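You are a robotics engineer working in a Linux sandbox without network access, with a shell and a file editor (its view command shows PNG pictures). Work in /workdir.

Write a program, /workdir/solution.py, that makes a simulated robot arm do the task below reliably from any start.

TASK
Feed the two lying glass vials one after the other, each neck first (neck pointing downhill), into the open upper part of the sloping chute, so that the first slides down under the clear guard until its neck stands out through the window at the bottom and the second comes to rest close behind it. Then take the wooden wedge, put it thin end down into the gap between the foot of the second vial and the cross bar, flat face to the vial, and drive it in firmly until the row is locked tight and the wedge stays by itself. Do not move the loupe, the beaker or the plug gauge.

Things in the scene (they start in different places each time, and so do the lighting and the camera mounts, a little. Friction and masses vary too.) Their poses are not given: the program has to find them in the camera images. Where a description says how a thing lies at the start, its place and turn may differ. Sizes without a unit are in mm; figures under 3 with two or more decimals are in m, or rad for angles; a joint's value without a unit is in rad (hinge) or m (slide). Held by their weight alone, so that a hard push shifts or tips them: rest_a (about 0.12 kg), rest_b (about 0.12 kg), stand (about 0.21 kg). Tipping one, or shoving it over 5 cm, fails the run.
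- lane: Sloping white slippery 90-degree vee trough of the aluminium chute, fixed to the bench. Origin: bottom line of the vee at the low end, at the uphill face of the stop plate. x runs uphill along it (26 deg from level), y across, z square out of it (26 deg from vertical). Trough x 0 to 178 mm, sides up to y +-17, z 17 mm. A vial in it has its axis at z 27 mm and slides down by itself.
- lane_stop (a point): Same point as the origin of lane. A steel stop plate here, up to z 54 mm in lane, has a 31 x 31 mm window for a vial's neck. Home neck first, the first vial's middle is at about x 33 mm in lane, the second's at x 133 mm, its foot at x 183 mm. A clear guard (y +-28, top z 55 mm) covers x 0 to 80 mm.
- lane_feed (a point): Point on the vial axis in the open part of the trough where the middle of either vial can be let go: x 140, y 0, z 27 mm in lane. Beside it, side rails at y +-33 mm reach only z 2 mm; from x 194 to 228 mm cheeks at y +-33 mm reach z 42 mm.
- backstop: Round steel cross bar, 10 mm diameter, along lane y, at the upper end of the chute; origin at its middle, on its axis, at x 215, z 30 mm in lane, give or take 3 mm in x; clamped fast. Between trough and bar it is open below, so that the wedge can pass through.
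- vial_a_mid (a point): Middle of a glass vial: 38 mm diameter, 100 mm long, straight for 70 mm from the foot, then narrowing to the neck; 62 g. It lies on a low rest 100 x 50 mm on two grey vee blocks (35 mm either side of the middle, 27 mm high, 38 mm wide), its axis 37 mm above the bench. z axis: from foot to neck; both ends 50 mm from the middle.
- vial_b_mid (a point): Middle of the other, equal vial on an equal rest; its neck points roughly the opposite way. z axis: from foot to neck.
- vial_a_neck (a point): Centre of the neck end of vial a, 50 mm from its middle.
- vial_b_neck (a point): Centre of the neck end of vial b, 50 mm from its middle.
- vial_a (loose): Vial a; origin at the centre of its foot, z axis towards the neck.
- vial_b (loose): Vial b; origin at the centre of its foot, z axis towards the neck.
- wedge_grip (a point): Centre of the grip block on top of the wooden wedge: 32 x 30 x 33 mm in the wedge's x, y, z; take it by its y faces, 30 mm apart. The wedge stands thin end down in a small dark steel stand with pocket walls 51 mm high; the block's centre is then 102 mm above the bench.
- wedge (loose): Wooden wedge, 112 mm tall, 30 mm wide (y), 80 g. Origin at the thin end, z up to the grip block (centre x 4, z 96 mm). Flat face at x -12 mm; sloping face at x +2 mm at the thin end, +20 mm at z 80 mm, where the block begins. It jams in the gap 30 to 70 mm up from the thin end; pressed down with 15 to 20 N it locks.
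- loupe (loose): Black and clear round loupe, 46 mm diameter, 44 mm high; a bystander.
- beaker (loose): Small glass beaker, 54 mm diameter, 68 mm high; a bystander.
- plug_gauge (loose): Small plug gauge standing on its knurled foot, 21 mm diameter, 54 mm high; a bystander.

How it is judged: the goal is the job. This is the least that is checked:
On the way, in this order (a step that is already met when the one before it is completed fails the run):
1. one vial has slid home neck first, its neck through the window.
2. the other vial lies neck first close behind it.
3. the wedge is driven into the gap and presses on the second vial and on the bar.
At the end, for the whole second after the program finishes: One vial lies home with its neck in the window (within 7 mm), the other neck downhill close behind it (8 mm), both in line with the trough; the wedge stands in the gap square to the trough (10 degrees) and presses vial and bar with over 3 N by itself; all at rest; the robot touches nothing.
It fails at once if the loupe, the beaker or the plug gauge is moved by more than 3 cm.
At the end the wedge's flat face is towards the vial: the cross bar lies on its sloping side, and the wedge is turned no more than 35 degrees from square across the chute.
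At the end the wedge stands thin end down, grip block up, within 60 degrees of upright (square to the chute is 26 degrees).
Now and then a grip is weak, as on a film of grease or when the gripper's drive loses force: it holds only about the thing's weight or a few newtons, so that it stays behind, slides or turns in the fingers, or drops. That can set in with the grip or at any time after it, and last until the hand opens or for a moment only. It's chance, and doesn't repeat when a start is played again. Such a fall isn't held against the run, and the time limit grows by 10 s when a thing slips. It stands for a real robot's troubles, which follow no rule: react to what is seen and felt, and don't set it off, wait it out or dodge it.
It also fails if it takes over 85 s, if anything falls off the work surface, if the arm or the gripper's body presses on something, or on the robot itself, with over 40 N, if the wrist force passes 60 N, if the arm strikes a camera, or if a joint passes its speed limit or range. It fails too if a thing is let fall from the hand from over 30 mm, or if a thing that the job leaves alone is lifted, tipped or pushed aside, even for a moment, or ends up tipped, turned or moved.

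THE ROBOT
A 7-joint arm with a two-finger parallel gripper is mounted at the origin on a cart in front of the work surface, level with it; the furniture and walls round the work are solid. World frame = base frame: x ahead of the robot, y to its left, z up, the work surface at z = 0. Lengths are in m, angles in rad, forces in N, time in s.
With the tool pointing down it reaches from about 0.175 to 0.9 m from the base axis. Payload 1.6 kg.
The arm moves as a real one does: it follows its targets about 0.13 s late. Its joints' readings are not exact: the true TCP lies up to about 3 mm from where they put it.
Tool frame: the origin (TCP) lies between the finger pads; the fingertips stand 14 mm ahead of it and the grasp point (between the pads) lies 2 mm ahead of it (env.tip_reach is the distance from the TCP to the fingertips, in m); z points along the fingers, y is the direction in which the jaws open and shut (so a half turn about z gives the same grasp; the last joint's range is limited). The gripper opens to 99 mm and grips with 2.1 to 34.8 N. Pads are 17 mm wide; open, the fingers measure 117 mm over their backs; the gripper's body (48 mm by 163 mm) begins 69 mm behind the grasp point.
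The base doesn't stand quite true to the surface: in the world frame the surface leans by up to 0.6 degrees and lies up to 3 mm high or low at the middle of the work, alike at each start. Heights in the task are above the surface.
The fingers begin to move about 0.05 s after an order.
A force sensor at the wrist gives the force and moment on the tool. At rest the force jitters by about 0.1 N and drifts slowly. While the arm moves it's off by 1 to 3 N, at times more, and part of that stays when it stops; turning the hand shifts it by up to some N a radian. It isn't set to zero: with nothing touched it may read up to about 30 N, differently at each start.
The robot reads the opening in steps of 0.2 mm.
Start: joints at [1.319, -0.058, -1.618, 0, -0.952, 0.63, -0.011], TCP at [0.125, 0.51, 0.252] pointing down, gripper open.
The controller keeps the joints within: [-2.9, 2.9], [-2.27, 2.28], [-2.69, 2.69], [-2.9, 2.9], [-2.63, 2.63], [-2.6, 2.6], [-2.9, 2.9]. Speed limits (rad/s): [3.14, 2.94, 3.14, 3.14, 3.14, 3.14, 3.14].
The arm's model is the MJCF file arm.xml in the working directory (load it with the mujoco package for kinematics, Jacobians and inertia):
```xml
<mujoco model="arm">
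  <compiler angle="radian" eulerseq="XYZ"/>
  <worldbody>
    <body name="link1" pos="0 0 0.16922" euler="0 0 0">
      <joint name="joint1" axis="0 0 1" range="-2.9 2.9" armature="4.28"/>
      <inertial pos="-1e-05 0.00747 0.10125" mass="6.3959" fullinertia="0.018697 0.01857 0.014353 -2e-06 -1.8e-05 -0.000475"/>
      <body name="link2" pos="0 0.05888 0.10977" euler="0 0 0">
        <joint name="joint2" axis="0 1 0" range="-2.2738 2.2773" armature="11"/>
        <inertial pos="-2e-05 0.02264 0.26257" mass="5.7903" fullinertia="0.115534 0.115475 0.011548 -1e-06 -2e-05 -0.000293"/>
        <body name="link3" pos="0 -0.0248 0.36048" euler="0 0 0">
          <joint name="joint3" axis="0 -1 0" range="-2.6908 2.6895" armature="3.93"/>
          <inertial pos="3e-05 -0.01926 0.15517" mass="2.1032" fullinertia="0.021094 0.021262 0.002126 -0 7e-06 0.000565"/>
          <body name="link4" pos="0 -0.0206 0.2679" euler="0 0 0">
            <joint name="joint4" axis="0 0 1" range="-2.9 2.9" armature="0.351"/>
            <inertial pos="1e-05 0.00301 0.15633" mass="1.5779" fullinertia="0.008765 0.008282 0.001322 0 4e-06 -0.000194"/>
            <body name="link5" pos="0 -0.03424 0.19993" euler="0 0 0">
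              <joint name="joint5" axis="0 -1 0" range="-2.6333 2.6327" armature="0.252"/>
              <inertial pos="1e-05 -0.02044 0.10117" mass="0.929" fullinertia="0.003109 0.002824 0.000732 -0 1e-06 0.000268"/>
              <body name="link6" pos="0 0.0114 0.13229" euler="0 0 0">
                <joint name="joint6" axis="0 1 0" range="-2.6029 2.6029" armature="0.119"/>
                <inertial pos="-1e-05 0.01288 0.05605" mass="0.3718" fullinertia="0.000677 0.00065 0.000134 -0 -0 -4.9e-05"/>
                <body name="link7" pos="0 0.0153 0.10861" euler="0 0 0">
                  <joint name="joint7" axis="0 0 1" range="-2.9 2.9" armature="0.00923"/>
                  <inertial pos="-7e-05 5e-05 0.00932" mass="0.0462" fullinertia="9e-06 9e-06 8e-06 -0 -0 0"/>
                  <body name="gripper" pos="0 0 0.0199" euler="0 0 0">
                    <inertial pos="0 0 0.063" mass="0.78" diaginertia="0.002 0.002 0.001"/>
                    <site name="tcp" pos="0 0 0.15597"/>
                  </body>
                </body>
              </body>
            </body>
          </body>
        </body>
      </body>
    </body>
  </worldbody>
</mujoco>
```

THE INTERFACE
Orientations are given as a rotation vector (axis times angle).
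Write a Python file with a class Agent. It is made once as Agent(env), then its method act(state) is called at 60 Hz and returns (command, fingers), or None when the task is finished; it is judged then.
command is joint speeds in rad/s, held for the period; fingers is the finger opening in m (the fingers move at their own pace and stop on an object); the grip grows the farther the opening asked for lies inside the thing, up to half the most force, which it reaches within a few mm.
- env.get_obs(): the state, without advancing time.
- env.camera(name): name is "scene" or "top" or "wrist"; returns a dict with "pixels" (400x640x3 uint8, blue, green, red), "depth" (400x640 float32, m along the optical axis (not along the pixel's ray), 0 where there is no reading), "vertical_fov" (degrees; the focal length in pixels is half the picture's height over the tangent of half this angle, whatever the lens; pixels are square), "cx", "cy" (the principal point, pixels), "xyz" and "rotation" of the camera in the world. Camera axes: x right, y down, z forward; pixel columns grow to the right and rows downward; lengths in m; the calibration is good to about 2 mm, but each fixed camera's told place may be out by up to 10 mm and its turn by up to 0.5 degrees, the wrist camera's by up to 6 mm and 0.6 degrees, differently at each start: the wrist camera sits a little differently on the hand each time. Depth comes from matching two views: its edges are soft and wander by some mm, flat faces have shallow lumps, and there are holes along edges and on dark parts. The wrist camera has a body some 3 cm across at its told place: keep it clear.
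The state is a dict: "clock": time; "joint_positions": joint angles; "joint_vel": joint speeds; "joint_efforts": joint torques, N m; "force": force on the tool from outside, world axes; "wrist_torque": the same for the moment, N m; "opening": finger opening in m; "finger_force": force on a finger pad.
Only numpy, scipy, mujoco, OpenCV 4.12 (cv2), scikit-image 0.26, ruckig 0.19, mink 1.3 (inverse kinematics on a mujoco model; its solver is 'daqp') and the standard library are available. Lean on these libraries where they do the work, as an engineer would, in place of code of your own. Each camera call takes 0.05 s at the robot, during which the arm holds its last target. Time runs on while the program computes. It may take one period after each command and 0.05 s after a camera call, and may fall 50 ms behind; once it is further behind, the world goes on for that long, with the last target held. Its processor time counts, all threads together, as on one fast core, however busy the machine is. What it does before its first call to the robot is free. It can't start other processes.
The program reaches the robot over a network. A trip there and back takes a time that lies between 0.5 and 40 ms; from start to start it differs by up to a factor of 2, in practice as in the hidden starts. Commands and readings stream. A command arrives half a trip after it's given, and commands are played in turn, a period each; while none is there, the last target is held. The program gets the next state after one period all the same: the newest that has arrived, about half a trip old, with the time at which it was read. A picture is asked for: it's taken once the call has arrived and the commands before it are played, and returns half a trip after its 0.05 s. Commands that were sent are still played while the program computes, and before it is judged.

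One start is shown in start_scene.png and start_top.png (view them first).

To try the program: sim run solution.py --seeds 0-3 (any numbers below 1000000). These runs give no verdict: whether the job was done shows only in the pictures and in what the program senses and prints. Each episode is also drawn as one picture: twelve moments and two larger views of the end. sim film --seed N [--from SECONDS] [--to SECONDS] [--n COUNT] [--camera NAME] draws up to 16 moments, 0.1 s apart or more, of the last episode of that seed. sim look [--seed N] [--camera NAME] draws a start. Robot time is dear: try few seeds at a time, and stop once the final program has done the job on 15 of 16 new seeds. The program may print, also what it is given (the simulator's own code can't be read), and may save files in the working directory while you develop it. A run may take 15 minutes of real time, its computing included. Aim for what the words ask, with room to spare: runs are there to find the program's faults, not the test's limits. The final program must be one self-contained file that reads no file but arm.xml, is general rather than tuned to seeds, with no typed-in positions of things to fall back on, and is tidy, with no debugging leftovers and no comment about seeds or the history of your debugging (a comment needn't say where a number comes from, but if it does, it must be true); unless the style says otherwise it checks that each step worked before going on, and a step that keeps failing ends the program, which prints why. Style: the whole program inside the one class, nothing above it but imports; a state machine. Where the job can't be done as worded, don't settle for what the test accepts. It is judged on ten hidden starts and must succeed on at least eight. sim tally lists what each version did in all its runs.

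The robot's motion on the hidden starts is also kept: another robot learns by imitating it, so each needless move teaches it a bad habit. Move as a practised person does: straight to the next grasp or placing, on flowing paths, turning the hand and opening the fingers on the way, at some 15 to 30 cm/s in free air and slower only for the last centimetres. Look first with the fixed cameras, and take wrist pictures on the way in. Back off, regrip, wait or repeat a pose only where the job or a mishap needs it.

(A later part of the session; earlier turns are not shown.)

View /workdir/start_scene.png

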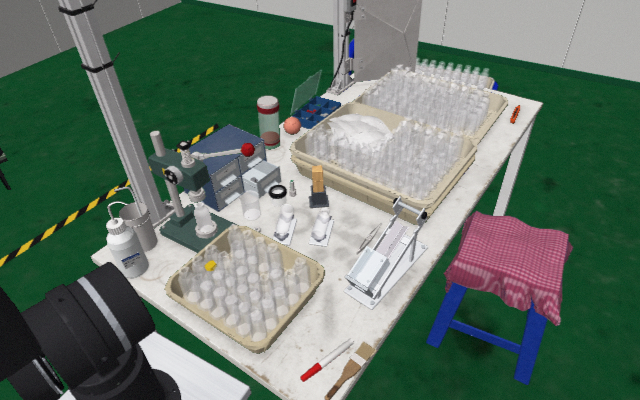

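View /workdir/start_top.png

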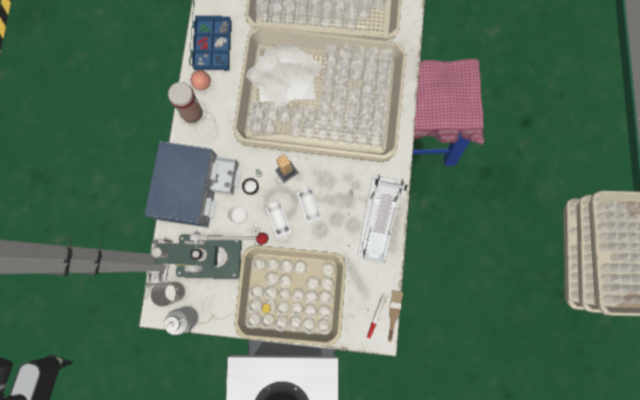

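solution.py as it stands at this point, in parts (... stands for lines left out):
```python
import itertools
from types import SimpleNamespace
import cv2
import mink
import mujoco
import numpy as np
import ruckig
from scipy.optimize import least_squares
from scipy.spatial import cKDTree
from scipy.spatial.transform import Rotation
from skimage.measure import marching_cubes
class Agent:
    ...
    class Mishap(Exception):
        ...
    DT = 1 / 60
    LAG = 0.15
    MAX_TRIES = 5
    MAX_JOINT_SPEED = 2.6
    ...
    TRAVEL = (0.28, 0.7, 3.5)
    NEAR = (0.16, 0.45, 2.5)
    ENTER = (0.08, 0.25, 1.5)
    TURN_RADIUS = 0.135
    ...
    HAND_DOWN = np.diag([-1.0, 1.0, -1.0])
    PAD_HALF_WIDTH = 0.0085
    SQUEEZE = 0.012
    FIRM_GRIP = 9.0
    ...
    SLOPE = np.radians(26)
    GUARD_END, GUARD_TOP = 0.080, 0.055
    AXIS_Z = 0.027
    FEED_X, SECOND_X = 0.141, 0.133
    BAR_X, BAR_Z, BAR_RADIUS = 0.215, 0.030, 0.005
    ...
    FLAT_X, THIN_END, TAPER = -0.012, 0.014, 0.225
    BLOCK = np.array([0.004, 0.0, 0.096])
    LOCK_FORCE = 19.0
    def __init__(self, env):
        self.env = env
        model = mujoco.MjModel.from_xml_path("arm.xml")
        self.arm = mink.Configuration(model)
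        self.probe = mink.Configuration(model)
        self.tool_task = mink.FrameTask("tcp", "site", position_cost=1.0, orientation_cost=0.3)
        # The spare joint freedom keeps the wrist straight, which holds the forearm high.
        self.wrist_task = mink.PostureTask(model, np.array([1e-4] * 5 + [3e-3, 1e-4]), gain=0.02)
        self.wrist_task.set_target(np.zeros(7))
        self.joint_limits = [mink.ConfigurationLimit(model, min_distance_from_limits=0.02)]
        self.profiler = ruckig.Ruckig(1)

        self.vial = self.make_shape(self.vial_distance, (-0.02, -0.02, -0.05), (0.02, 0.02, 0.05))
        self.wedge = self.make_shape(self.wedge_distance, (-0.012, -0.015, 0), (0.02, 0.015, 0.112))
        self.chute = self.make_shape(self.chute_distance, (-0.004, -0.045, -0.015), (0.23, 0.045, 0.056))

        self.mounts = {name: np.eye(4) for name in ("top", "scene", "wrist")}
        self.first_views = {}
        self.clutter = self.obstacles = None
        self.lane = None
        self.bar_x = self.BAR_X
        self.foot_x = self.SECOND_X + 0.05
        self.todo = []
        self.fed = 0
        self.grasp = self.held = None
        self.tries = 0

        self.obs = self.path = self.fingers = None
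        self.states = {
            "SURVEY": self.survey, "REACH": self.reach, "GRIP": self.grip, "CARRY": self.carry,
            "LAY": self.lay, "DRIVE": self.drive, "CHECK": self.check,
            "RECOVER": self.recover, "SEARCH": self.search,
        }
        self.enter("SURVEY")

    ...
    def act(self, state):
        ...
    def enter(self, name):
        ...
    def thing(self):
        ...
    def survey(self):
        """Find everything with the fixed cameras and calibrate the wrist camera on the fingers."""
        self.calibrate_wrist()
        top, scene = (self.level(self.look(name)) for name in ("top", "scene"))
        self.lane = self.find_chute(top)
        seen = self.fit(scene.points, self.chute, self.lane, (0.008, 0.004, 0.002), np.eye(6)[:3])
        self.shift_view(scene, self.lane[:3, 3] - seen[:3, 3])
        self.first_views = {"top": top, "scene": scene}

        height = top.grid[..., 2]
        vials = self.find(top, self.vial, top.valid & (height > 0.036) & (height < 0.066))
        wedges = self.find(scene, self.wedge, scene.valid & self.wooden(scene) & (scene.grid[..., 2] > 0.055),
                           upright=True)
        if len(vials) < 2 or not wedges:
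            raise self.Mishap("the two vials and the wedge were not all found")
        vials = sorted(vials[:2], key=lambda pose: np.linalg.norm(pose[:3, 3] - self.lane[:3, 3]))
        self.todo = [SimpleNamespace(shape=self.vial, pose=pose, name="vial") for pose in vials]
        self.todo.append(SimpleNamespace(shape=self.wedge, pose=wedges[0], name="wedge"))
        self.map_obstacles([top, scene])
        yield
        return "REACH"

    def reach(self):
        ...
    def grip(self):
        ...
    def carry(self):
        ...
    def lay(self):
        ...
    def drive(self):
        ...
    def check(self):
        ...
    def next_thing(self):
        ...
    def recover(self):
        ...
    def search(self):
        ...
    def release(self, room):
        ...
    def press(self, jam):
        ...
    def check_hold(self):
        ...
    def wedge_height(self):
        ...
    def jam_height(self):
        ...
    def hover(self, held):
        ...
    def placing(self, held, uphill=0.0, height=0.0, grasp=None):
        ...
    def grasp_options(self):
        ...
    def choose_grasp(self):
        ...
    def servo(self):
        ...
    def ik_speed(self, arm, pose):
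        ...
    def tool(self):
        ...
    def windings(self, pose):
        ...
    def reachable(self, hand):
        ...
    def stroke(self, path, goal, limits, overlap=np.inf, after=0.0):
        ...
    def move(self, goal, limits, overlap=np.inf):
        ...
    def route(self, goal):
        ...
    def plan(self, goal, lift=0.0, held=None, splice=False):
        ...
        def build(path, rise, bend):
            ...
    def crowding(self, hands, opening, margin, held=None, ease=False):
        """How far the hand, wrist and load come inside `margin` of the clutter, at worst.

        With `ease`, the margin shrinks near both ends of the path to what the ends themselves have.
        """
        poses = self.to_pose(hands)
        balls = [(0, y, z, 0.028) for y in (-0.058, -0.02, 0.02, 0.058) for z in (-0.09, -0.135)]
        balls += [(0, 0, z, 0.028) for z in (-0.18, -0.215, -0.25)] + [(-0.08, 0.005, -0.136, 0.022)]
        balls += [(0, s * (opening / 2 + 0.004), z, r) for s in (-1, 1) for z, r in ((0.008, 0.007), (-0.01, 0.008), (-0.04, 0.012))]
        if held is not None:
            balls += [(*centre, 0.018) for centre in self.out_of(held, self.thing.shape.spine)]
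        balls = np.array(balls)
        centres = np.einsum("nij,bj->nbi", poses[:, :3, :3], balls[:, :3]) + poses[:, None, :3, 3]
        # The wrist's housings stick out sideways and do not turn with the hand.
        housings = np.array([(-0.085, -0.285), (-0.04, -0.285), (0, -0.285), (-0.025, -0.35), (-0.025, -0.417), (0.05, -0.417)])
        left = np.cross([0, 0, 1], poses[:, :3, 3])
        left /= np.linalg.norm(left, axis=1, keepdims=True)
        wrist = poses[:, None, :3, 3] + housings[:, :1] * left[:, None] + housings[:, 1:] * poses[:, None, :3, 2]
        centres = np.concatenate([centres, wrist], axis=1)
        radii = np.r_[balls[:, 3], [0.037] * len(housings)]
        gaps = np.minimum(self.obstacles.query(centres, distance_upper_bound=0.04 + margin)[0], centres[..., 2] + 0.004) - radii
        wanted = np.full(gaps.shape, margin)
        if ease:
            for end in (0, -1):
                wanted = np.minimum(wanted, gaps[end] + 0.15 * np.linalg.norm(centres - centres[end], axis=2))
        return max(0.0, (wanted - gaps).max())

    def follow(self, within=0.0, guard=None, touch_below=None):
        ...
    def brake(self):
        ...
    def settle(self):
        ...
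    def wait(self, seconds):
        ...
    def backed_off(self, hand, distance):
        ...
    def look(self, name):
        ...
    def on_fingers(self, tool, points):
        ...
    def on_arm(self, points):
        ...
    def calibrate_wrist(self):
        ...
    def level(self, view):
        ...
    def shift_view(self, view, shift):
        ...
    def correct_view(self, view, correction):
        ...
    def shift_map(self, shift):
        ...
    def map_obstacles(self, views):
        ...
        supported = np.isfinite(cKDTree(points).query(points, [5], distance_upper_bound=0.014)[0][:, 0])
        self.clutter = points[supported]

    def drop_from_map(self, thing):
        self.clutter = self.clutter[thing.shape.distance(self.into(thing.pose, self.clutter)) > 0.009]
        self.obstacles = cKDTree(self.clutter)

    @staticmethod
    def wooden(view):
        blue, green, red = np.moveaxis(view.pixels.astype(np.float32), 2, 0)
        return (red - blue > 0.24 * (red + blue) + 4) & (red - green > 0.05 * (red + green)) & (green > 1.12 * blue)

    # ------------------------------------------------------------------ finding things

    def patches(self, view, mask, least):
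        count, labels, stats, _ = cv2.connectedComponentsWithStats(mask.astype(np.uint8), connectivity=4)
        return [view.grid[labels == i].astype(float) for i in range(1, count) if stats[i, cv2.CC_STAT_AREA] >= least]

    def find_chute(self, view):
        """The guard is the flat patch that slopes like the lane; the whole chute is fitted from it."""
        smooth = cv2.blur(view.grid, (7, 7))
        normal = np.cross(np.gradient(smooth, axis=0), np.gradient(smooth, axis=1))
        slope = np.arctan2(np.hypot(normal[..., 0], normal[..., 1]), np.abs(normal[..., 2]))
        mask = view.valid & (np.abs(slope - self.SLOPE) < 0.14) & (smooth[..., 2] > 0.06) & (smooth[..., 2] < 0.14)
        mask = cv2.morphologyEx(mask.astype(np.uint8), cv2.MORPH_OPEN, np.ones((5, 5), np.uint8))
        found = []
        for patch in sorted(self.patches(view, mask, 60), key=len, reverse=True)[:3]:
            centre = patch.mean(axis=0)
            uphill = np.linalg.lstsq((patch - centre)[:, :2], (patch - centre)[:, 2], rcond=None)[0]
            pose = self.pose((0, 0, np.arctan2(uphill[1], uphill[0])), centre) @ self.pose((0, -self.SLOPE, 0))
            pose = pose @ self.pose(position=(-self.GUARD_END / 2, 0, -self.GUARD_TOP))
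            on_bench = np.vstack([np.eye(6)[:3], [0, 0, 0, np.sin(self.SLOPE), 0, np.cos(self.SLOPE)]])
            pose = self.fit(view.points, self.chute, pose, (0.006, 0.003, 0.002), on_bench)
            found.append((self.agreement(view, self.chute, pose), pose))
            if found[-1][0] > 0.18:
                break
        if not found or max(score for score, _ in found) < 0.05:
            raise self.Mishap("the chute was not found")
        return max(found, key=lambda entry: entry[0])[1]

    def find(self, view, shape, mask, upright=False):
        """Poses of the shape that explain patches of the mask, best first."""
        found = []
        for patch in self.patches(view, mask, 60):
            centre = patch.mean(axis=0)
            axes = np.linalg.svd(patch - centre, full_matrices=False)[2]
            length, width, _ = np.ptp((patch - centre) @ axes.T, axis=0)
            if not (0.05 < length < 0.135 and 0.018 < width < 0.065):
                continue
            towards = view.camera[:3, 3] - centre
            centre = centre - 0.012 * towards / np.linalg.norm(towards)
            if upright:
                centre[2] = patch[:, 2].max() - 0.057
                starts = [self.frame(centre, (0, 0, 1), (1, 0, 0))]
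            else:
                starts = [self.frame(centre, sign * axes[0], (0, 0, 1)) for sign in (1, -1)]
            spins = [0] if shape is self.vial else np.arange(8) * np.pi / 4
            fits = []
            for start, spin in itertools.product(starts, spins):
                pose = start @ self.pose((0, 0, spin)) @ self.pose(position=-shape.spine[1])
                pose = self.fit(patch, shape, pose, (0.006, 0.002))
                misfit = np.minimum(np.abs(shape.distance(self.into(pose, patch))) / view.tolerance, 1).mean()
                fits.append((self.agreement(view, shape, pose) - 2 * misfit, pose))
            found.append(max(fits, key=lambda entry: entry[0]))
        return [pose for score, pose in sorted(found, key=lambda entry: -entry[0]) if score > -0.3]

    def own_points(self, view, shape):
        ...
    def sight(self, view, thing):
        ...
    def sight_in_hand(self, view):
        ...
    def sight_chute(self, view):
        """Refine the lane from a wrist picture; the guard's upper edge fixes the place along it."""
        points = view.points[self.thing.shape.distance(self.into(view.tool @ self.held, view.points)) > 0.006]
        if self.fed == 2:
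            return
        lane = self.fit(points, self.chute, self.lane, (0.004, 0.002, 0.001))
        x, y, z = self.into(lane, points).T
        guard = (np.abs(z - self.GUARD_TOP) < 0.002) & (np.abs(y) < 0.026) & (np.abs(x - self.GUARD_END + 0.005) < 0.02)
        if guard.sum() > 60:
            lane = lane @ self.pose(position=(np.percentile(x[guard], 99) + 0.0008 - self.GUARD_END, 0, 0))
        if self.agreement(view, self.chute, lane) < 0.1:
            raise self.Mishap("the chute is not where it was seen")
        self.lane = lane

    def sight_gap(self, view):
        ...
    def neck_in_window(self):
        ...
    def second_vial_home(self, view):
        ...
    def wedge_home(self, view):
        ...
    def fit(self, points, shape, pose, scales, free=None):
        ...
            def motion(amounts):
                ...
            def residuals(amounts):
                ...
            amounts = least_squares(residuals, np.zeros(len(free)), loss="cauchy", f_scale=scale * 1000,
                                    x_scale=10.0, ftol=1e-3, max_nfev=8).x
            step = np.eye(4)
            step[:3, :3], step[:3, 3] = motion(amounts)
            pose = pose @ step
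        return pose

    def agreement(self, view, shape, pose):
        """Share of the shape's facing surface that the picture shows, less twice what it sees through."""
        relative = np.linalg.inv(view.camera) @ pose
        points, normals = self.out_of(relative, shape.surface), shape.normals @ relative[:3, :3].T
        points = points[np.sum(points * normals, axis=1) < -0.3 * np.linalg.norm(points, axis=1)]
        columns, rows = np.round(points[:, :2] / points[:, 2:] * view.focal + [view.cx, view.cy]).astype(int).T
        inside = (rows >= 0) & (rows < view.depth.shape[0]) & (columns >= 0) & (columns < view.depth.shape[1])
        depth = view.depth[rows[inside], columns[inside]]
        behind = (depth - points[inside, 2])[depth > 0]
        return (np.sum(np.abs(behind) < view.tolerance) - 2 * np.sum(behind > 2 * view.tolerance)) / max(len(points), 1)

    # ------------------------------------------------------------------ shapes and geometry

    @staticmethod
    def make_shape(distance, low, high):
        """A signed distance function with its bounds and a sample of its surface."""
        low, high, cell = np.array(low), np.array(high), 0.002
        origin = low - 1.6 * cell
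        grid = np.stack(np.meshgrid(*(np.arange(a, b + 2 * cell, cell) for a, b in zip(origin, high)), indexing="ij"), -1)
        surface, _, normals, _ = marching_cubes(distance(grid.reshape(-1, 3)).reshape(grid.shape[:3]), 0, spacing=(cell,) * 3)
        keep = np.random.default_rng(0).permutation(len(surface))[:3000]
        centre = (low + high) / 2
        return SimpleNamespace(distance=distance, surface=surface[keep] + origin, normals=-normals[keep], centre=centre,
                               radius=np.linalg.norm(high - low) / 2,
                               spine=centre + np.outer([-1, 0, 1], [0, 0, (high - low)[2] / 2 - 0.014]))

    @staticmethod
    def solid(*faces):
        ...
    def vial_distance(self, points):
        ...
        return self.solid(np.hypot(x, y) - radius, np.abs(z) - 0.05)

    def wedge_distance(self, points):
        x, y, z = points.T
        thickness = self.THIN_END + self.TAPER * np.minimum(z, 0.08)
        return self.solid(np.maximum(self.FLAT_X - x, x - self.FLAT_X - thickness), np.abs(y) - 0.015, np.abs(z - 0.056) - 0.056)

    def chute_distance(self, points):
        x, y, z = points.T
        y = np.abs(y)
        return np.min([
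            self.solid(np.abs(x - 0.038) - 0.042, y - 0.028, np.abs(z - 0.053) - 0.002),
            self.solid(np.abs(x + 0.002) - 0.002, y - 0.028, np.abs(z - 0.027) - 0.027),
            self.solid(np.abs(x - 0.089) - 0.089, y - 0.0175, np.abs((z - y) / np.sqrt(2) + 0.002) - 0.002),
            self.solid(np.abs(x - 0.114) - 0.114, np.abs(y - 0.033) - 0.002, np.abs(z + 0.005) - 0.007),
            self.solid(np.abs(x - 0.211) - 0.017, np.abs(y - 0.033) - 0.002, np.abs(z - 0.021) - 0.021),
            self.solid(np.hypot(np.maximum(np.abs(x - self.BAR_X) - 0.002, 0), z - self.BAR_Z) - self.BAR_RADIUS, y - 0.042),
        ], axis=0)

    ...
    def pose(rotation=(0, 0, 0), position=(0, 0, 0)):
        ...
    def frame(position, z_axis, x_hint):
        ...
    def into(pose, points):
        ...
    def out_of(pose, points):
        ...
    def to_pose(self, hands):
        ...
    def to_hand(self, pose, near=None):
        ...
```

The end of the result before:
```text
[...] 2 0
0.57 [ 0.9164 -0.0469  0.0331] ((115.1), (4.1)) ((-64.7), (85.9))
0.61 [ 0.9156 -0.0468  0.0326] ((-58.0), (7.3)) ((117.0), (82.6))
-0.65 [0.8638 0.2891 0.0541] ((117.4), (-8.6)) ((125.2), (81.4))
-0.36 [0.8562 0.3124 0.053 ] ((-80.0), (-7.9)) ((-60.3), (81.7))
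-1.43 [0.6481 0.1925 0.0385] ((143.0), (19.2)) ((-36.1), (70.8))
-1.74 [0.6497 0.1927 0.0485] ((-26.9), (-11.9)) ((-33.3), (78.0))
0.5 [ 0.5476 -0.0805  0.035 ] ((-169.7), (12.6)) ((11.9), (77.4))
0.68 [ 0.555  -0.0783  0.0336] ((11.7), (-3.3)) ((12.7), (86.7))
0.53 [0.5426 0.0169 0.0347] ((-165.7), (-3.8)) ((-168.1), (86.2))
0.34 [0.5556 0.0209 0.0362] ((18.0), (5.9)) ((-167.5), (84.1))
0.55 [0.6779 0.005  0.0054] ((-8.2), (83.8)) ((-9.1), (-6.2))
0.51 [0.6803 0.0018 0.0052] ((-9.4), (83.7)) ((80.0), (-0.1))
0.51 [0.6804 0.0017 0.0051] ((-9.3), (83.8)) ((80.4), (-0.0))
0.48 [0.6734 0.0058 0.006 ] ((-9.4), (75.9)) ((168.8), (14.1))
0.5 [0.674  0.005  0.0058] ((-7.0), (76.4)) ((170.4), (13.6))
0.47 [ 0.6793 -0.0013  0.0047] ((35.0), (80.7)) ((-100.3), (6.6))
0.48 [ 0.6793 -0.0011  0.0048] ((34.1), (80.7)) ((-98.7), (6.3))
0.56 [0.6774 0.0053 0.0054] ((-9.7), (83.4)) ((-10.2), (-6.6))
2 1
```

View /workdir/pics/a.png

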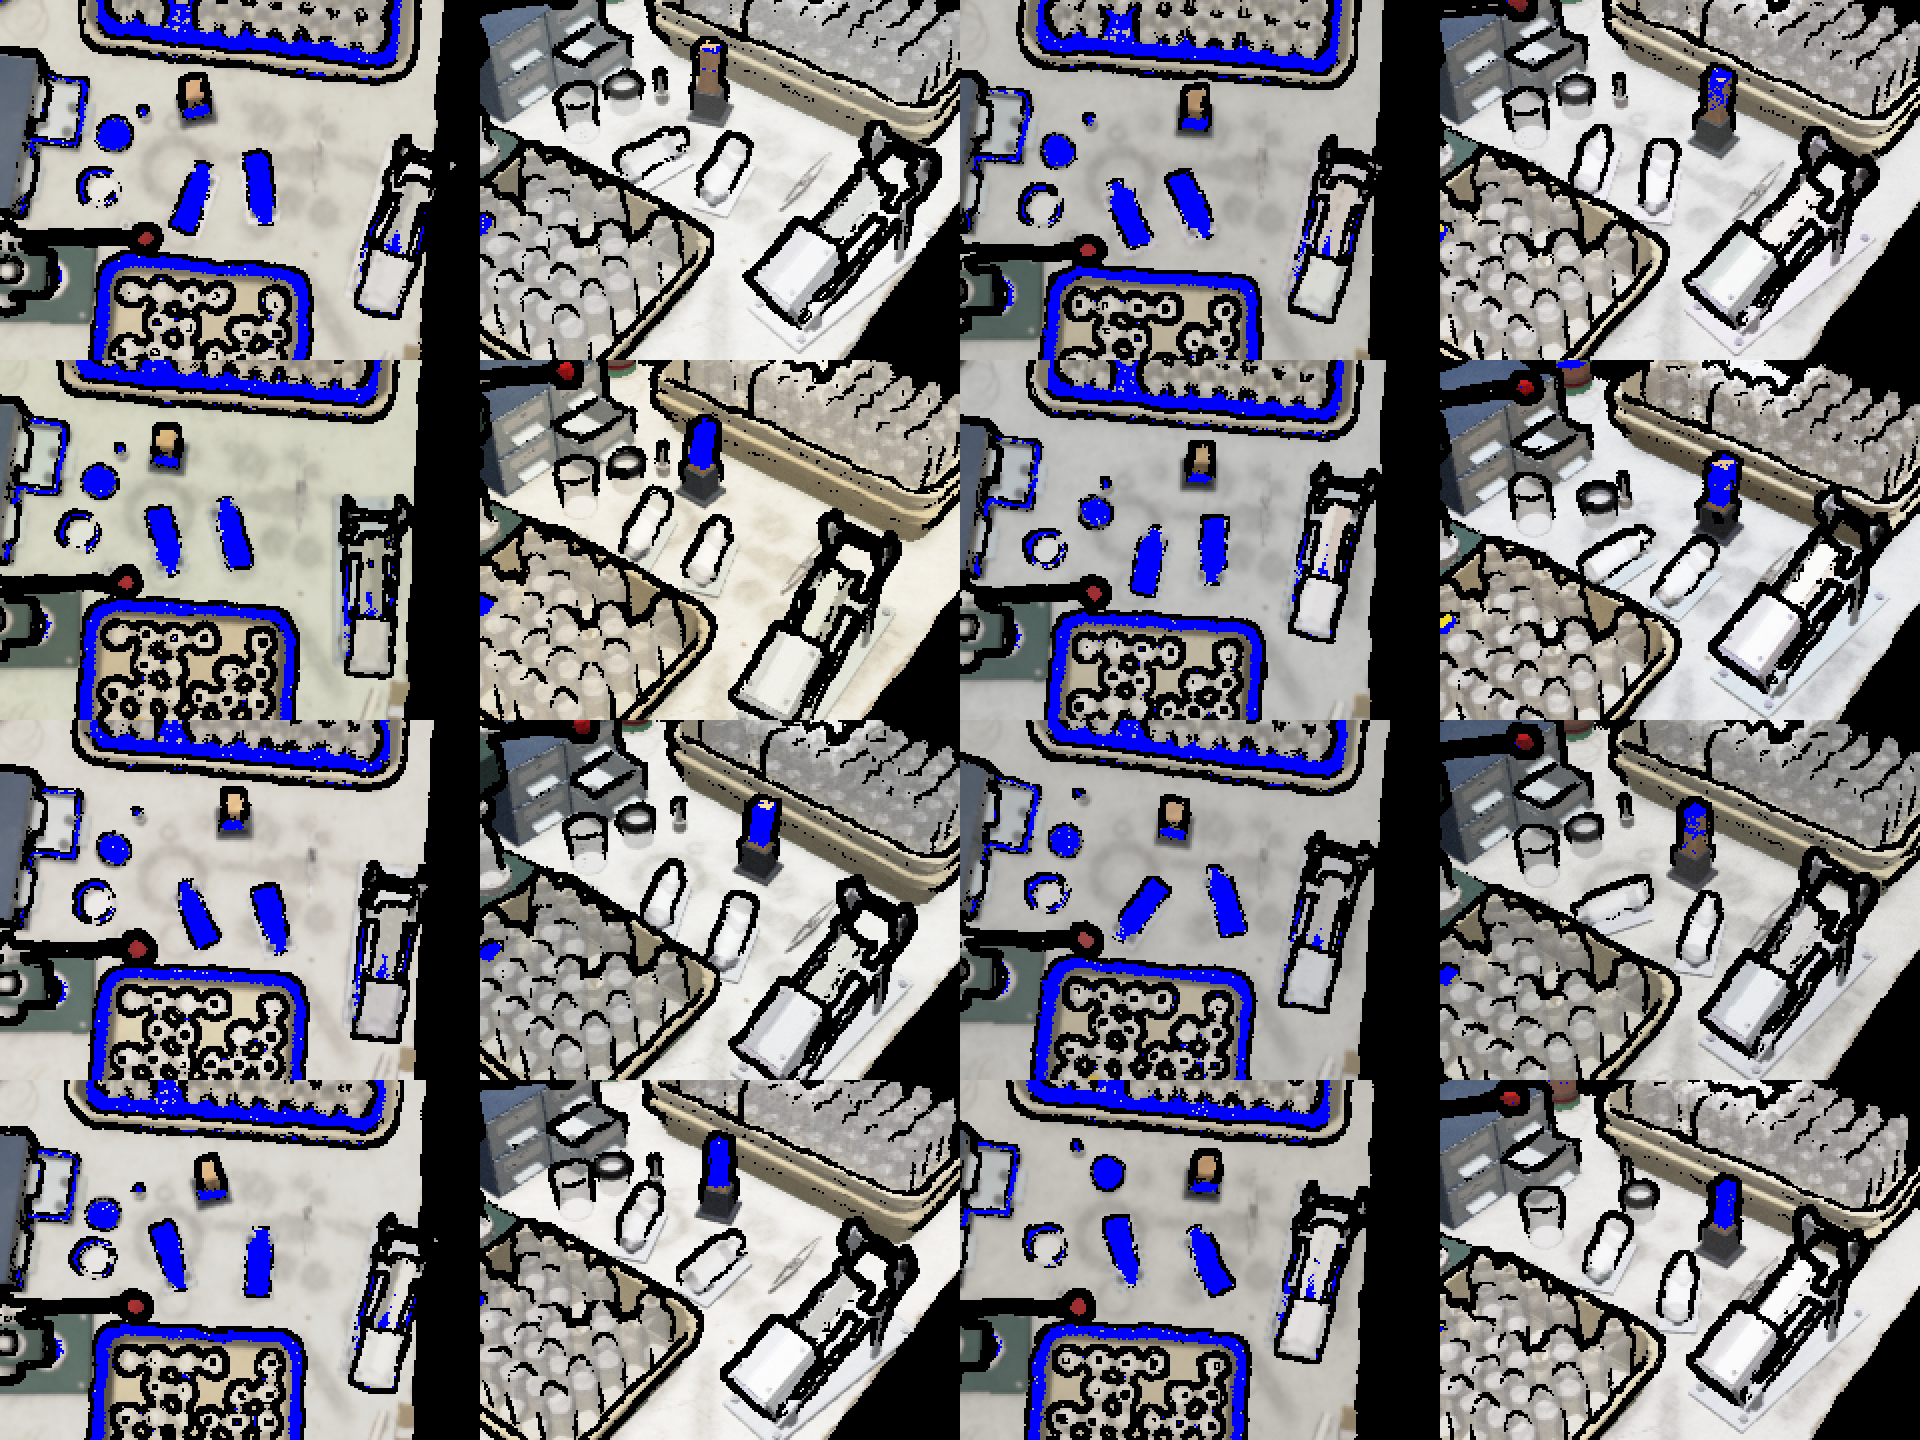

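```bash
cd /workdir; python - <<'E'
s=open('solution.py').read()
a=s.index("    @staticmethod\n    def wooden");b=s.index("    # ------------------------------------------------------------------ finding things")
s=s[:a]+'''    @staticmethod
    def wooden(view):
        """Wood-coloured pixels, with the white bench as the colour reference."""
        bench = view.pixels[view.valid & (np.abs(view.grid[..., 2]) < 0.006)][::5]
        white = np.median(bench, axis=0) + 1 if len(bench) > 50 else np.full(3, 128)
        blue, green, red = np.moveaxis((view.pixels / white).astype(np.float32), 2, 0)
        return (red > 1.17 * green + 0.02) & (green > 1.06 * blue)

'''+s[b:]
s=s.replace('''        wedges = self.find(scene, self.wedge, scene.valid & self.wooden(scene) & (scene.grid[..., 2] > 0.055),
                           upright=True)
        if len(vials) < 2 or not wedges:
            raise self.Mishap("the two vials and the wedge were not all found")
''','''        if len(vials) < 2:
            raise self.Mishap("the two vials were not found")
''').replace("pose=wedges[0]","pose=self.find_standing_wedge(scene)")
s=s.replace('''    def find(self, view, shape, mask, upright=False):''','''    def find_standing_wedge(self, view):
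        """The wedge in its stand. Its block overhangs the stand's middle on the sloping side."""
        found = []
        level = np.eye(6)[[0, 1, 2, 5]]
        for patch in self.patches(view, view.valid & self.wooden(view) & (view.grid[..., 2] > 0.055), 60):
            top = patch[patch[:, 2] > patch[:, 2].max() - 0.007].mean(axis=0)
            if abs(top[2] - 0.118) > 0.015:
                continue
            for turn in (0, np.pi / 4):
                pose = self.pose((0, 0, turn), top) @ self.pose(position=(-self.BLOCK[0], 0, -0.112))
                pose = self.fit(patch, self.wedge, pose, (0.004, 0.002), level)
                found.append((self.score(view, self.wedge, pose, patch), pose, patch))
        if not found:
            raise self.Mishap("the wedge was not found")
        _, pose, patch = max(found, key=lambda entry: entry[0])
        block = self.out_of(pose, self.BLOCK)
        stand = self.frame(block * [1, 1, 0], (0, 0, 1), pose[:3, 0])
        walls = view.points[np.abs(view.points[:, 2] - 0.028) < 0.016]
        stand = self.fit(walls, self.stand, stand, (0.006, 0.002), level[[0, 1, 3]])
        x, y, _ = self.into(stand, block)
        facing = self.pose((0, 0, np.round(np.arctan2(y, x) / (np.pi / 2)) * np.pi / 2))
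        pose = self.frame(block, (0, 0, 1), (stand @ facing)[:3, 0]) @ self.pose(position=-self.BLOCK)
        #D print('overhang',x,y)
        return self.fit(patch, self.wedge, pose, (0.002,), level)

    def find(self, view, shape, mask):''')
s=s.replace('''            if upright:
                centre[2] = patch[:, 2].max() - 0.057
                starts = [self.frame(centre, (0, 0, 1), (1, 0, 0))]
            else:
                starts = [self.frame(centre, sign * axes[0], (0, 0, 1)) for sign in (1, -1)]
''','''            starts = [self.frame(centre, sign * axes[0], (0, 0, 1)) for sign in (1, -1)]
''')
s=s.replace('''                misfit = np.minimum(np.abs(shape.distance(self.into(pose, patch))) / view.tolerance, 1).mean()
                fits.append((self.agreement(view, shape, pose) - 2 * misfit, pose))
''','''                fits.append((self.score(view, shape, pose, patch), pose))
''')
s=s.replace('''    def agreement(self''','''    def score(self, view, shape, pose, patch):
        misfit = np.minimum(np.abs(shape.distance(self.into(pose, patch))) / view.tolerance, 1).mean()
        return self.agreement(view, shape, pose) - 2 * misfit

    def agreement(self''')
s=s.replace('''        self.chute = self.make''','''        self.stand = self.make_shape(self.stand_distance, (-0.019, -0.019, 0), (0.019, 0.019, 0.051))
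        self.chute = self.make''')
s=s.replace('''    def chute_distance''','''    def stand_distance(self, points):
        return self.solid(*(np.abs(points - [0, 0, 0.0255]) - [0.019, 0.019, 0.0255]).T)

    def chute_distance''')
s=s.replace("#D ","")
open('solution.py','w').write(s)
E
python dev/off.py | sed 's/np.float64//g'
```

```text
overhang 0.00797892047444065 0.0015778070935013096
0 t 0.52 SURVEY [-0.0027  0.0023  0.0024] lane [ 0.4173 -0.2733  0.0273] ((-16.5), (26.0)) 0.22 0.27 18623
    vial [ 0.5663 -0.109   0.0351] ((-172.8), (-3.1)) ((-172.6), (86.9)) [(0.7), (0.69)]
    vial [ 0.5583 -0.0124  0.0354] ((-18.0), (-3.3)) ((-18.9), (86.7)) [(0.7), (0.62)]
    wedge [ 0.6967 -0.0107  0.0035] ((0.0), (90.0)) ((8.0), (0.0)) [(0.18), (0.5)]
       [ 0.571  -0.1084  0.0409  0.007  -0.0539  0.1252] -0.29 0.0 T 0.04 2 0.13 6 0.02 0 dur 225 108 crowd 0.001 0.0009
       [ 0.5538 -0.0109  0.0412  0.0184  0.0539 -0.3141] -3.43 0.0 T 0.07 4 0.0 0 0.42 20 dur 101 150 crowd 0.0 0.0178
       [ 0.7006 -0.0102  0.1015  0.      0.      0.1391] -0.29 0.0 T 0.02 1 0.0 0 0.03 1 dur 142 146 crowd 0.0 0.0037
overhang 0.0030327931305929178 -0.005516457304059024
1 t 0.57 SURVEY [-0.0017 -0.0037  0.0017] lane [ 0.3749 -0.2676  0.0295] ((0.3), (26.0)) 0.1 0.21 19148
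    vial [ 0.555  -0.0783  0.0336] ((11.7), (-3.3)) ((12.7), (86.7)) [(0.68), (0.39)]
    vial [0.5426 0.0169 0.0347] ((-165.7), (-3.8)) ((-168.1), (86.2)) [(0.53), (0.49)]
    wedge [0.6783 0.0149 0.0045] ((0.0), (90.0)) ((-7.9), (0.0)) [(0.14), (0.48)]
       [ 0.5504 -0.0792  0.0394 -0.0128  0.0567 -2.9377] 0.01 0.0 T 0.08 5 0.15 6 0.42 20 dur 221 144 crowd 0.0009 0.0163
       [ 0.5471  0.0181  0.0405  0.0136 -0.0644  0.2498] 0.01 0.0 T 0.04 1 0.0 0 0.42 20 dur 102 121 crowd 0.0 0.0252
       [ 0.6823  0.0144  0.1025  0.      0.     -0.1371] 0.01 0.0 T 0.02 1 0.01 0 0.03 1 dur 116 144 crowd 0.0009 0.003
overhang 0.006721858102479842 0.0010512700850740036
2 t 0.54 SURVEY [0.0008 0.0006 0.0033] lane [ 0.3824 -0.2841  0.0275] ((-7.8), (26.0)) 0.22 0.2 19009
    vial [ 0.5264 -0.1421  0.0335] ((-164.4), (-5.6)) ((-165.3), (84.4)) [(0.72), (0.71)]
    vial [ 0.5416 -0.0267  0.0342] ((20.5), (-7.8)) ((21.9), (82.2)) [(0.61), (0.44)]
    wedge [ 0.6878 -0.0855  0.004 ] ((0.0), (90.0)) ((0.7), (0.0)) [(-0.16), (0.47)]
       [ 0.5307 -0.1409  0.0395  0.0247 -0.0939  0.2724] -0.14 0.0 T 0.04 2 0.1 4 0.39 20 dur 218 93 crowd 0.0 0.0177
       [ 0.5376 -0.0282  0.0404 -0.0508  0.1264 -2.7839] -0.14 0.0 T 0.08 5 0.0 0 0.44 20 dur 116 137 crowd 0.0 0.0178
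       [ 0.6918 -0.0855  0.102   0.      0.      0.0115] -0.14 0.0 T 0.02 1 0.01 0 0.03 1 dur 106 133 crowd 0.0025 0.0016
overhang 0.003359242199472764 0.002046327774871115
3 t 0.52 SURVEY [-0.0039  0.0012  0.0004] lane [ 0.4003 -0.27    0.028 ] ((-17.6), (26.0)) 0.16 0.11 19231
    vial [ 0.5642 -0.1161  0.0332] ((-4.2), (-3.0)) ((-6.1), (87.0)) [(0.65), (0.83)]
    vial [0.5704 0.0142 0.0341] ((-165.5), (-3.2)) ((-166.1), (86.8)) [(0.52), (0.48)]
    wedge [ 0.6835 -0.0474  0.0041] ((0.0), (90.0)) ((8.3), (0.0)) [(-0.26), (0.56)]
       [ 0.5595 -0.1158  0.039   0.0056  0.0518 -0.0735] -3.45 0.0 T 0.07 4 0.13 6 0.01 0 dur 225 156 crowd 0.0061 0.0019
       [ 0.575   0.0154  0.0399  0.0135 -0.0544  0.2526] -0.31 0.0 T 0.07 4 0.0 0 0.43 20 dur 145 130 crowd 0.0 0.0163
       [ 0.6874 -0.0469  0.1021  0.      0.      0.1444] -0.31 0.0 T 0.02 1 0.0 0 0.02 0 dur 106 136 crowd 0.0 0.0032
overhang 0.0037162906181413147 -0.006158786639303229
4 t 0.52 SURVEY [ 0.0016  0.0005 -0.0039] lane [ 0.4079 -0.2482  0.027 ] ((-16.8), (26.0)) 0.13 0.2 19344
    vial [ 0.543  -0.0826  0.035 ] ((-153.9), (-3.3)) ((-155.6), (86.7)) [(0.73), (0.65)]
    vial [0.5404 0.0121 0.0347] ((16.9), (-1.8)) ((21.7), (88.2)) [(0.6), (0.22)]
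    wedge [ 0.6798 -0.0915  0.0059] ((0.0), (90.0)) ((-3.6), (0.0)) [(-0.09), (0.45)]
       [ 0.5472 -0.0805  0.0408  0.0241 -0.053   0.456 ] -0.29 0.0 T 0.04 2 0.16 6 0.01 0 dur 205 101 crowd 0.0183 0.0027
       [ 0.5358  0.0107  0.0404 -0.0114  0.0287  0.2958] -3.43 0.0 T 0.07 4 0.0 0 0.01 0 dur 101 166 crowd 0.0 0.0008
       [ 0.6838 -0.0918  0.1039  0.      0.     -0.0635] -0.29 0.0 T 0.02 1 0.01 0 0.03 1 dur 137 126 crowd 0.0 0.0012
overhang 0.007164515155042293 0.000849967471837546
5 t 0.57 SURVEY [ 0.0047  0.0018 -0.0013] lane [ 0.4493 -0.2549  0.0286] ((-11.3), (26.0)) 0.16 0.26 19425
    vial [ 0.5513 -0.1114  0.0345] ((178.0), (-0.3)) ((165.5), (89.7)) [(0.65), (0.74)]
    vial [ 0.5447 -0.0168  0.0334] ((-12.7), (-3.1)) ((-12.3), (86.9)) [(0.8), (0.51)]
    wedge [ 0.679  -0.0916  0.0044] ((0.0), (90.0)) ((-9.2), (0.0)) [(0.16), (0.51)]
       [ 0.5562 -0.1116  0.04   -0.0015 -0.0057 -0.035 ] -0.2 0.0 T 0.04 1 0.12 6 0.01 0 dur 223 101 crowd 0.0 0.0
       [ 0.5401 -0.0158  0.0392  0.0115  0.0528 -0.2223] -3.34 0.0 T 0.08 4 0.0 0 0.01 0 dur 94 149 crowd 0.0 0.0031
       [ 0.683  -0.0922  0.1024  0.      0.     -0.1608] -0.2 0.0 T 0.02 1 0.0 0 0.02 0 dur 130 120 crowd 0.0094 0.003
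overhang 0.002366986101484496 -0.004086293833289922
6 t 0.52 SURVEY [0.0005 0.0023 0.0051] lane [ 0.4277 -0.2547  0.0299] ((-11.9), (26.0)) 0.17 0.1 19588
    vial [ 0.5557 -0.1377  0.0339] ((15.5), (-5.5)) ((17.7), (84.5)) [(0.81), (0.56)]
    vial [ 0.5336 -0.0114  0.0326] ((146.4), (-5.1)) ((144.2), (84.9)) [(0.74), (0.52)]
    wedge [ 0.6708 -0.063   0.0079] ((0.0), (90.0)) ((-10.9), (0.0)) [(-0.26), (0.44)]
       [ 0.5514 -0.1389  0.0399 -0.0295  0.0923 -2.8709] -0.21 0.0 T 0.07 5 0.09 4 0.35 20 dur 221 137 crowd 0.0 0.0186
       [ 0.5374 -0.0139  0.0385 -0.0521 -0.0723 -0.5868] -0.21 0.0 T 0.04 2 0.0 0 0.09 5 dur 96 113 crowd 0.0001 0.0069
       [ 0.6748 -0.0638  0.1059  0.      0.     -0.1896] -0.21 0.0 T 0.02 1 0.0 0 0.02 1 dur 94 128 crowd 0.0 0.0042
overhang 0.00883972435663078 0.0005647890597769756
7 t 0.58 SURVEY [ 0.0004 -0.0014  0.0021] lane [ 0.4366 -0.254   0.0275] ((-12.2), (26.0)) 0.18 0.22 18764
    vial [ 0.5578 -0.1259  0.0341] ((20.9), (-4.7)) ((21.2), (85.3)) [(0.68), (0.83)]
    vial [ 0.5673 -0.0067  0.0338] ((-163.3), (-3.3)) ((-165.0), (86.7)) [(0.53), (0.62)]
    wedge [ 0.6783 -0.1236  0.0019] ((0.0), (90.0)) ((-4.3), (0.0)) [(0.37), (0.26)]
       [ 0.5536 -0.1275  0.04   -0.0297  0.0764 -2.7773] -0.21 0.0 T 0.07 5 0.11 4 0.45 20 dur 219 133 crowd 0.0 0.0171
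       [ 0.5717 -0.0054  0.0395  0.0149 -0.0556  0.2921] -0.21 0.0 T 0.04 1 0.0 0 0.01 0 dur 97 116 crowd 0.0 0.0025
       [ 0.6823 -0.1239  0.0999  0.      0.     -0.0759] -0.21 0.0 T 0.02 1 0.0 0 0.02 0 dur 84 118 crowd 0.0069 0.0017
```

```bash
cd /workdir; python - <<'E'
s=open('solution.py').read()
a=s.index("    def find_standing_wedge");b=s.index("    def find(self")
s=s[:a]+'''    def find_standing_wedge(self, views):
        """The wedge and its stand are fitted as one shape; their offset tells which way it faces."""
        scene = views[-1]
        tops = [patch[patch[:, 2] > patch[:, 2].max() - 0.007].mean(axis=0)
                for patch in self.patches(scene, scene.valid & self.wooden(scene) & (scene.grid[..., 2] > 0.055), 60)]
        found = []
        for top in (top for top in tops if abs(top[2] - 0.118) < 0.015):
            clouds = [view.points[(np.linalg.norm((view.points - top)[:, :2], axis=1) < 0.042) & (view.points[:, 2] > 0.012)]
                      for view in views]
            for turn in np.arange(4) * np.pi / 2:
                stand = self.pose((0, 0, turn), top * [1, 1, 0]) @ self.pose(position=(-0.009, 0, 0))
                misfit = 0.0
                for cloud in clouds[::-1] + clouds[-1:]:
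                    stand = self.fit(cloud, self.stand, stand, (0.004, 0.002), np.eye(6)[[0, 1, 2, 5]])
                    misfit += self.misfit(cloud, self.stand, stand, 0.005) / 3
                found.append((misfit, stand @ self.wedge_in_stand))
        print([(round(m,3),round(np.degrees(np.arctan2(p[1,0],p[0,0])))) for m,p in found])
        if not found or min(misfit for misfit, _ in found) > 0.55:
            raise self.Mishap("the wedge was not found")
        return min(found, key=lambda entry: entry[0])[1]

'''+s[b:]
s=s.replace("self.find_standing_wedge(scene)","self.find_standing_wedge([top, scene])")
s=s.replace("(-0.019, -0.019, 0), (0.019, 0.019, 0.051))","(-0.025, -0.019, 0), (0.025, 0.019, 0.119))")
s=s.replace("        self.stand = self.make","        self.wedge_in_stand = self.pose((0, np.radians(3), 0), (-0.001, 0, 0.006))\n        self.stand = self.make")
s=s.replace('''        return self.solid(*(np.abs(points - [0, 0, 0.0255]) - [0.019, 0.019, 0.0255]).T)
''','''        """The stand with the wedge leaning in its pocket."""
        walls = self.solid(*(np.abs(points - [0, 0, 0.0255]) - [0.019, 0.019, 0.0255]).T)
        return np.minimum(walls, self.wedge_distance(self.into(self.wedge_in_stand, points)))
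''')
a=s.index("    def score(self");b=s.index("    def agreement")
s=s[:a]+'''    def misfit(self, points, shape, pose, tolerance):
        """Mean distance of the points from the shape, as a share of the tolerance and at most 1."""
        return np.minimum(np.abs(shape.distance(self.into(pose, points))) / tolerance, 1).mean() if len(points) else 1.0

    def chute_misfit(self, points, lane):
        x, y, z = self.into(lane, points).T
        inside = (x > 0) & (x < 0.23) & (np.abs(y) < 0.04) & (z > 0) & (z < 0.065)
        return self.misfit(points[inside], self.chute, lane, 0.006) if inside.sum() > 200 else 1.0

'''+s[b:]
s=s.replace("self.score(view, shape, pose, patch)","self.agreement(view, shape, pose) - 2 * self.misfit(patch, shape, pose, view.tolerance)")
s=s.replace('''            found.append((self.agreement(view, self.chute, pose), pose))
            if found[-1][0] > 0.18:
                break
        if not found or max(score for score, _ in found) < 0.05:
            raise self.Mishap("the chute was not found")
        return max(found, key=lambda entry: entry[0])[1]
''','''            print(self.chute_misfit(view.points, pose))
            if self.chute_misfit(view.points, pose) < 0.4:
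                return pose
        raise self.Mishap("the chute was not found")
''').replace('''        found = []
        for patch in sorted(self.patches''','''        for patch in sorted(self.patches''')
s=s.replace("if self.agreement(view, self.chute, lane) < 0.1:","if self.chute_misfit(points, lane) > 0.4:")
s=s.replace("        return max(0.0, (wanted - gaps).max())","        self.dbg=(np.unravel_index((wanted-gaps).argmax(),gaps.shape),gaps.shape,gaps.ravel()[(wanted-gaps).argmax()],centres.reshape(-1,3)[(wanted-gaps).argmax()])\n        return max(0.0, (wanted - gaps).max())")
open('solution.py','w').write(s)
E
sed -i 's/True),4))$/True),4),a.dbg)/' dev/off.py
python dev/off.py | sed 's/np.float64//g;s/np.int64//g' | grep -v "^    vial"
```

```text
0.2518856739934694
[((0.302), 11), ((0.448), 82), ((0.512), -170), ((0.468), -64)]
0 t 0.77 SURVEY [-0.0027  0.0023  0.0024] lane [ 0.4173 -0.2733  0.0273] ((-16.5), (26.0)) 0.22 0.27 18623
    wedge [ 0.6925 -0.0127  0.0036] ((10.6), (87.0)) ((10.6), (-3.0)) [(0.06), (0.59)]
       [ 0.571  -0.1084  0.0409  0.007  -0.0539  0.1252] -0.29 0.0 T 0.04 2 0.14 6 0.02 0 dur 225 108 crowd 0.001 0.0009 (((18), (20)), (22, 27), (0.01835357566767269), array([ 0.4799, -0.2805,  0.1467]))
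       [ 0.5538 -0.0109  0.0412  0.0184  0.0539 -0.3141] -3.43 0.0 T 0.07 4 0.0 0 0.42 20 dur 101 150 crowd 0.0 0.0178 (((4), (20)), (30, 27), (-0.01240911461491909), array([ 0.5925, -0.0235,  0.0521]))
       [ 0.7014 -0.011   0.1013 -0.0097  0.0515  0.1854] -0.29 0.0 T 0.02 1 0.0 0 0.03 1 dur 143 146 crowd 0.0 0.0037 (((24), (18)), (30, 27), (0.02634824960058341), array([ 0.5731, -0.2859,  0.196 ]))
0.26093264652948933
[((0.293), -9), ((0.437), 70), ((0.464), 168), ((0.476), -98)]
1 t 0.76 SURVEY [-0.0017 -0.0037  0.0017] lane [ 0.3749 -0.2676  0.0295] ((0.3), (26.0)) 0.1 0.21 19148
    wedge [0.6747 0.0149 0.0069] ((-9.1), (87.0)) ((-9.1), (-3.0)) [(-0.03), (0.46)]
       [ 0.5504 -0.0792  0.0394 -0.0128  0.0567 -2.9377] 0.01 0.0 T 0.08 5 0.15 6 0.42 20 dur 221 144 crowd 0.0009 0.0163 (((4), (20)), (29, 27), (-0.011836685994645733), array([ 0.5902, -0.071 ,  0.0517]))
       [ 0.5471  0.0181  0.0405  0.0136 -0.0644  0.2498] 0.01 0.0 T 0.04 1 0.0 0 0.42 20 dur 102 121 crowd 0.0 0.0252 (((5), (19)), (25, 27), (-0.009660349615384685), array([0.5425, 0.0166, 0.0707]))
       [ 0.6837  0.0134  0.1045  0.0083  0.0517 -0.1584] 0.01 0.0 T 0.02 1 0.01 0 0.03 1 dur 116 144 crowd 0.0013 0.0031 (((24), (18)), (29, 27), (0.02694784320324887), array([ 0.5353, -0.2454,  0.2004]))
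0.2541804008717234
[((0.296), 1), ((0.433), 82), ((0.469), 178), ((0.428), -73)]
2 t 0.74 SURVEY [0.0008 0.0006 0.0033] lane [ 0.3824 -0.2841  0.0275] ((-7.8), (26.0)) 0.22 0.2 19009
    wedge [ 0.6839 -0.0863  0.0043] ((0.8), (87.0)) ((0.8), (-3.0)) [(-0.16), (0.47)]
       [ 0.5307 -0.1409  0.0395  0.0247 -0.0939  0.2724] -0.14 0.0 T 0.04 2 0.1 4 0.38 20 dur 218 93 crowd 0.0 0.0177 (((5), (19)), (19, 27), (0.0014487325385701792), array([ 0.5263, -0.1424,  0.0695]))
       [ 0.5376 -0.0282  0.0404 -0.0508  0.1264 -2.7839] -0.14 0.0 T 0.07 5 0.0 0 0.43 20 dur 116 137 crowd 0.0 0.0178 (((4), (20)), (28, 27), (-0.011542578258872201), array([ 0.575 , -0.0143,  0.0481]))
       [ 0.693  -0.0862  0.102  -0.0007  0.0524  0.0131] -0.14 0.0 T 0.02 1 0.01 0 0.03 1 dur 106 133 crowd 0.0033 0.0022 (((5), (18)), (27, 27), (0.006564476031372227), array([ 0.6886, -0.0862,  0.0544]))
0.2567348293768078
[((0.377), 12), ((0.378), 103), ((0.509), -167), ((0.388), -72)]
3 t 0.69 SURVEY [-0.0039  0.0012  0.0004] lane [ 0.4003 -0.27    0.028 ] ((-17.6), (26.0)) 0.16 0.11 19231
    wedge [ 0.6813 -0.0492  0.0066] ((12.0), (87.0)) ((12.0), (-3.0)) [(-0.61), (0.68)]
       [ 0.5595 -0.1158  0.039   0.0056  0.0518 -0.0735] -3.45 0.0 T 0.07 4 0.14 6 0.01 0 dur 225 156 crowd 0.0061 0.0019 (((25), (20)), (32, 27), (0.014626873557758841), array([ 0.4646, -0.2827,  0.143 ]))
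       [ 0.575   0.0154  0.0399  0.0135 -0.0544  0.2526] -0.31 0.0 T 0.07 4 0.0 0 0.45 20 dur 145 130 crowd 0.0 0.0163 (((5), (12)), (26, 27), (0.011281793918785123), array([ 0.5801, -0.0031,  0.0621]))
       [ 0.6902 -0.0473  0.1043 -0.0109  0.0512  0.2089] -0.31 0.0 T 0.02 1 0.0 0 0.11 5 dur 107 138 crowd 0.0 0.0067 (((6), (18)), (28, 27), (0.008142497366727581), array([ 0.6859, -0.0482,  0.0768]))
0.23040957159534922
[((0.308), -3), ((0.449), 77), ((0.529), 175), ((0.478), -87)]
4 t 0.71 SURVEY [ 0.0016  0.0005 -0.0039] lane [ 0.4079 -0.2482  0.027 ] ((-16.8), (26.0)) 0.13 0.2 19344
    wedge [ 0.6756 -0.0927  0.0057] ((-2.9), (87.0)) ((-2.9), (-3.0)) [(-0.0), (0.42)]
       [ 0.5472 -0.0805  0.0408  0.0241 -0.053   0.456 ] -0.29 0.0 T 0.04 2 0.16 6 0.01 0 dur 205 101 crowd 0.0183 0.0027 (((15), (20)), (21, 27), (0.01816321140756803), array([ 0.4728, -0.2385,  0.1456]))
       [ 0.5358  0.0107  0.0404 -0.0114  0.0287  0.2958] -3.43 0.0 T 0.07 4 0.0 0 0.01 0 dur 101 166 crowd 0.0 0.0008 (((29), (20)), (34, 27), (0.016667848817670614), array([ 0.4673, -0.2607,  0.144 ]))
       [ 0.6847 -0.0931  0.1034  0.0027  0.0523 -0.0512] -0.29 0.0 T 0.02 1 0.01 0 0.03 1 dur 137 125 crowd 0.0005 0.0012 (((19), (18)), (25, 27), (0.028786082978164092), array([ 0.5716, -0.2586,  0.2069]))
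0.22921063518041815
[((0.287), -6), ((0.443), 74), ((0.499), 176), ((0.438), -75)]
5 t 0.76 SURVEY [ 0.0047  0.0018 -0.0013] lane [ 0.4493 -0.2549  0.0286] ((-11.3), (26.0)) 0.16 0.26 19425
    wedge [ 0.6748 -0.0915  0.0053] ((-5.9), (87.0)) ((-5.9), (-3.0)) [(0.12), (0.53)]
       [ 0.5562 -0.1116  0.04   -0.0015 -0.0057 -0.035 ] -0.2 0.0 T 0.04 1 0.13 6 0.01 0 dur 223 101 crowd 0.0 0.0 (((0), (12)), (21, 27), (0.011511062062233856), array([ 0.5556, -0.1306,  0.032 ]))
       [ 0.5401 -0.0158  0.0392  0.0115  0.0528 -0.2223] -3.34 0.0 T 0.07 4 0.0 0 0.01 0 dur 94 149 crowd 0.0 0.0031 (((24), (20)), (30, 27), (0.015455382979594427), array([ 0.5083, -0.2529,  0.1475]))
       [ 0.6839 -0.0924  0.103   0.0054  0.0521 -0.1038] -0.2 0.0 T 0.02 1 0.0 0 0.02 0 dur 132 120 crowd 0.0101 0.003 (((19), (18)), (24, 27), (0.027043724136916223), array([ 0.6064, -0.2583,  0.1984]))
0.25459138373362505
[((0.309), -8), ((0.404), 81), ((0.433), 172), ((0.402), -93)]
6 t 0.7 SURVEY [0.0005 0.0023 0.0051] lane [ 0.4277 -0.2547  0.0299] ((-11.9), (26.0)) 0.17 0.1 19588
    wedge [ 0.6676 -0.0635  0.0076] ((-7.7), (87.0)) ((-7.7), (-3.0)) [(-0.43), (0.47)]
       [ 0.5514 -0.1389  0.0399 -0.0295  0.0923 -2.8709] -0.21 0.0 T 0.07 5 0.09 4 0.35 20 dur 221 137 crowd 0.0 0.0186 (((4), (20)), (28, 27), (-0.013959760266261292), array([ 0.5902, -0.1282,  0.0492]))
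       [ 0.5374 -0.0139  0.0385 -0.0521 -0.0723 -0.5868] -0.21 0.0 T 0.04 2 0.0 0 0.09 5 dur 96 113 crowd 0.0001 0.0069 (((5), (10)), (23, 27), (0.023073574904335686), array([ 0.5192, -0.0012,  0.3235]))
       [ 0.6766 -0.0647  0.1053  0.007   0.0519 -0.134 ] -0.21 0.0 T 0.02 1 0.0 0 0.02 1 dur 94 128 crowd 0.0 0.0037 (((20), (18)), (26, 27), (0.02627584891871224), array([ 0.5873, -0.2537,  0.201 ]))
0.2560656795581476
[((0.299), -5), ((0.466), 82), ((0.455), 173), ((0.489), -76)]
7 t 0.76 SURVEY [ 0.0004 -0.0014  0.0021] lane [ 0.4366 -0.254   0.0275] ((-12.2), (26.0)) 0.18 0.22 18764
    wedge [ 0.6732 -0.1234  0.0024] ((-5.1), (87.0)) ((-5.1), (-3.0)) [(0.38), (0.32)]
       [ 0.5536 -0.1275  0.04   -0.0297  0.0764 -2.7773] -0.21 0.0 T 0.07 5 0.11 4 0.45 20 dur 219 133 crowd 0.0 0.0171 (((5), (18)), (27, 27), (-0.0003767598973379409), array([ 0.5243, -0.1389,  0.073 ]))
       [ 0.5717 -0.0054  0.0395  0.0149 -0.0556  0.2921] -0.21 0.0 T 0.04 1 0.0 0 0.01 0 dur 97 116 crowd 0.0 0.0025 (((19), (20)), (24, 27), (0.01585131289427107), array([ 0.4995, -0.2502,  0.1446]))
       [ 0.6823 -0.1242  0.1001  0.0046  0.0522 -0.0889] -0.21 0.0 T 0.02 1 0.0 0 0.02 0 dur 84 118 crowd 0.0077 0.0016 (((19), (18)), (24, 27), (0.02836758777250255), array([ 0.592 , -0.2683,  0.1954]))
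```

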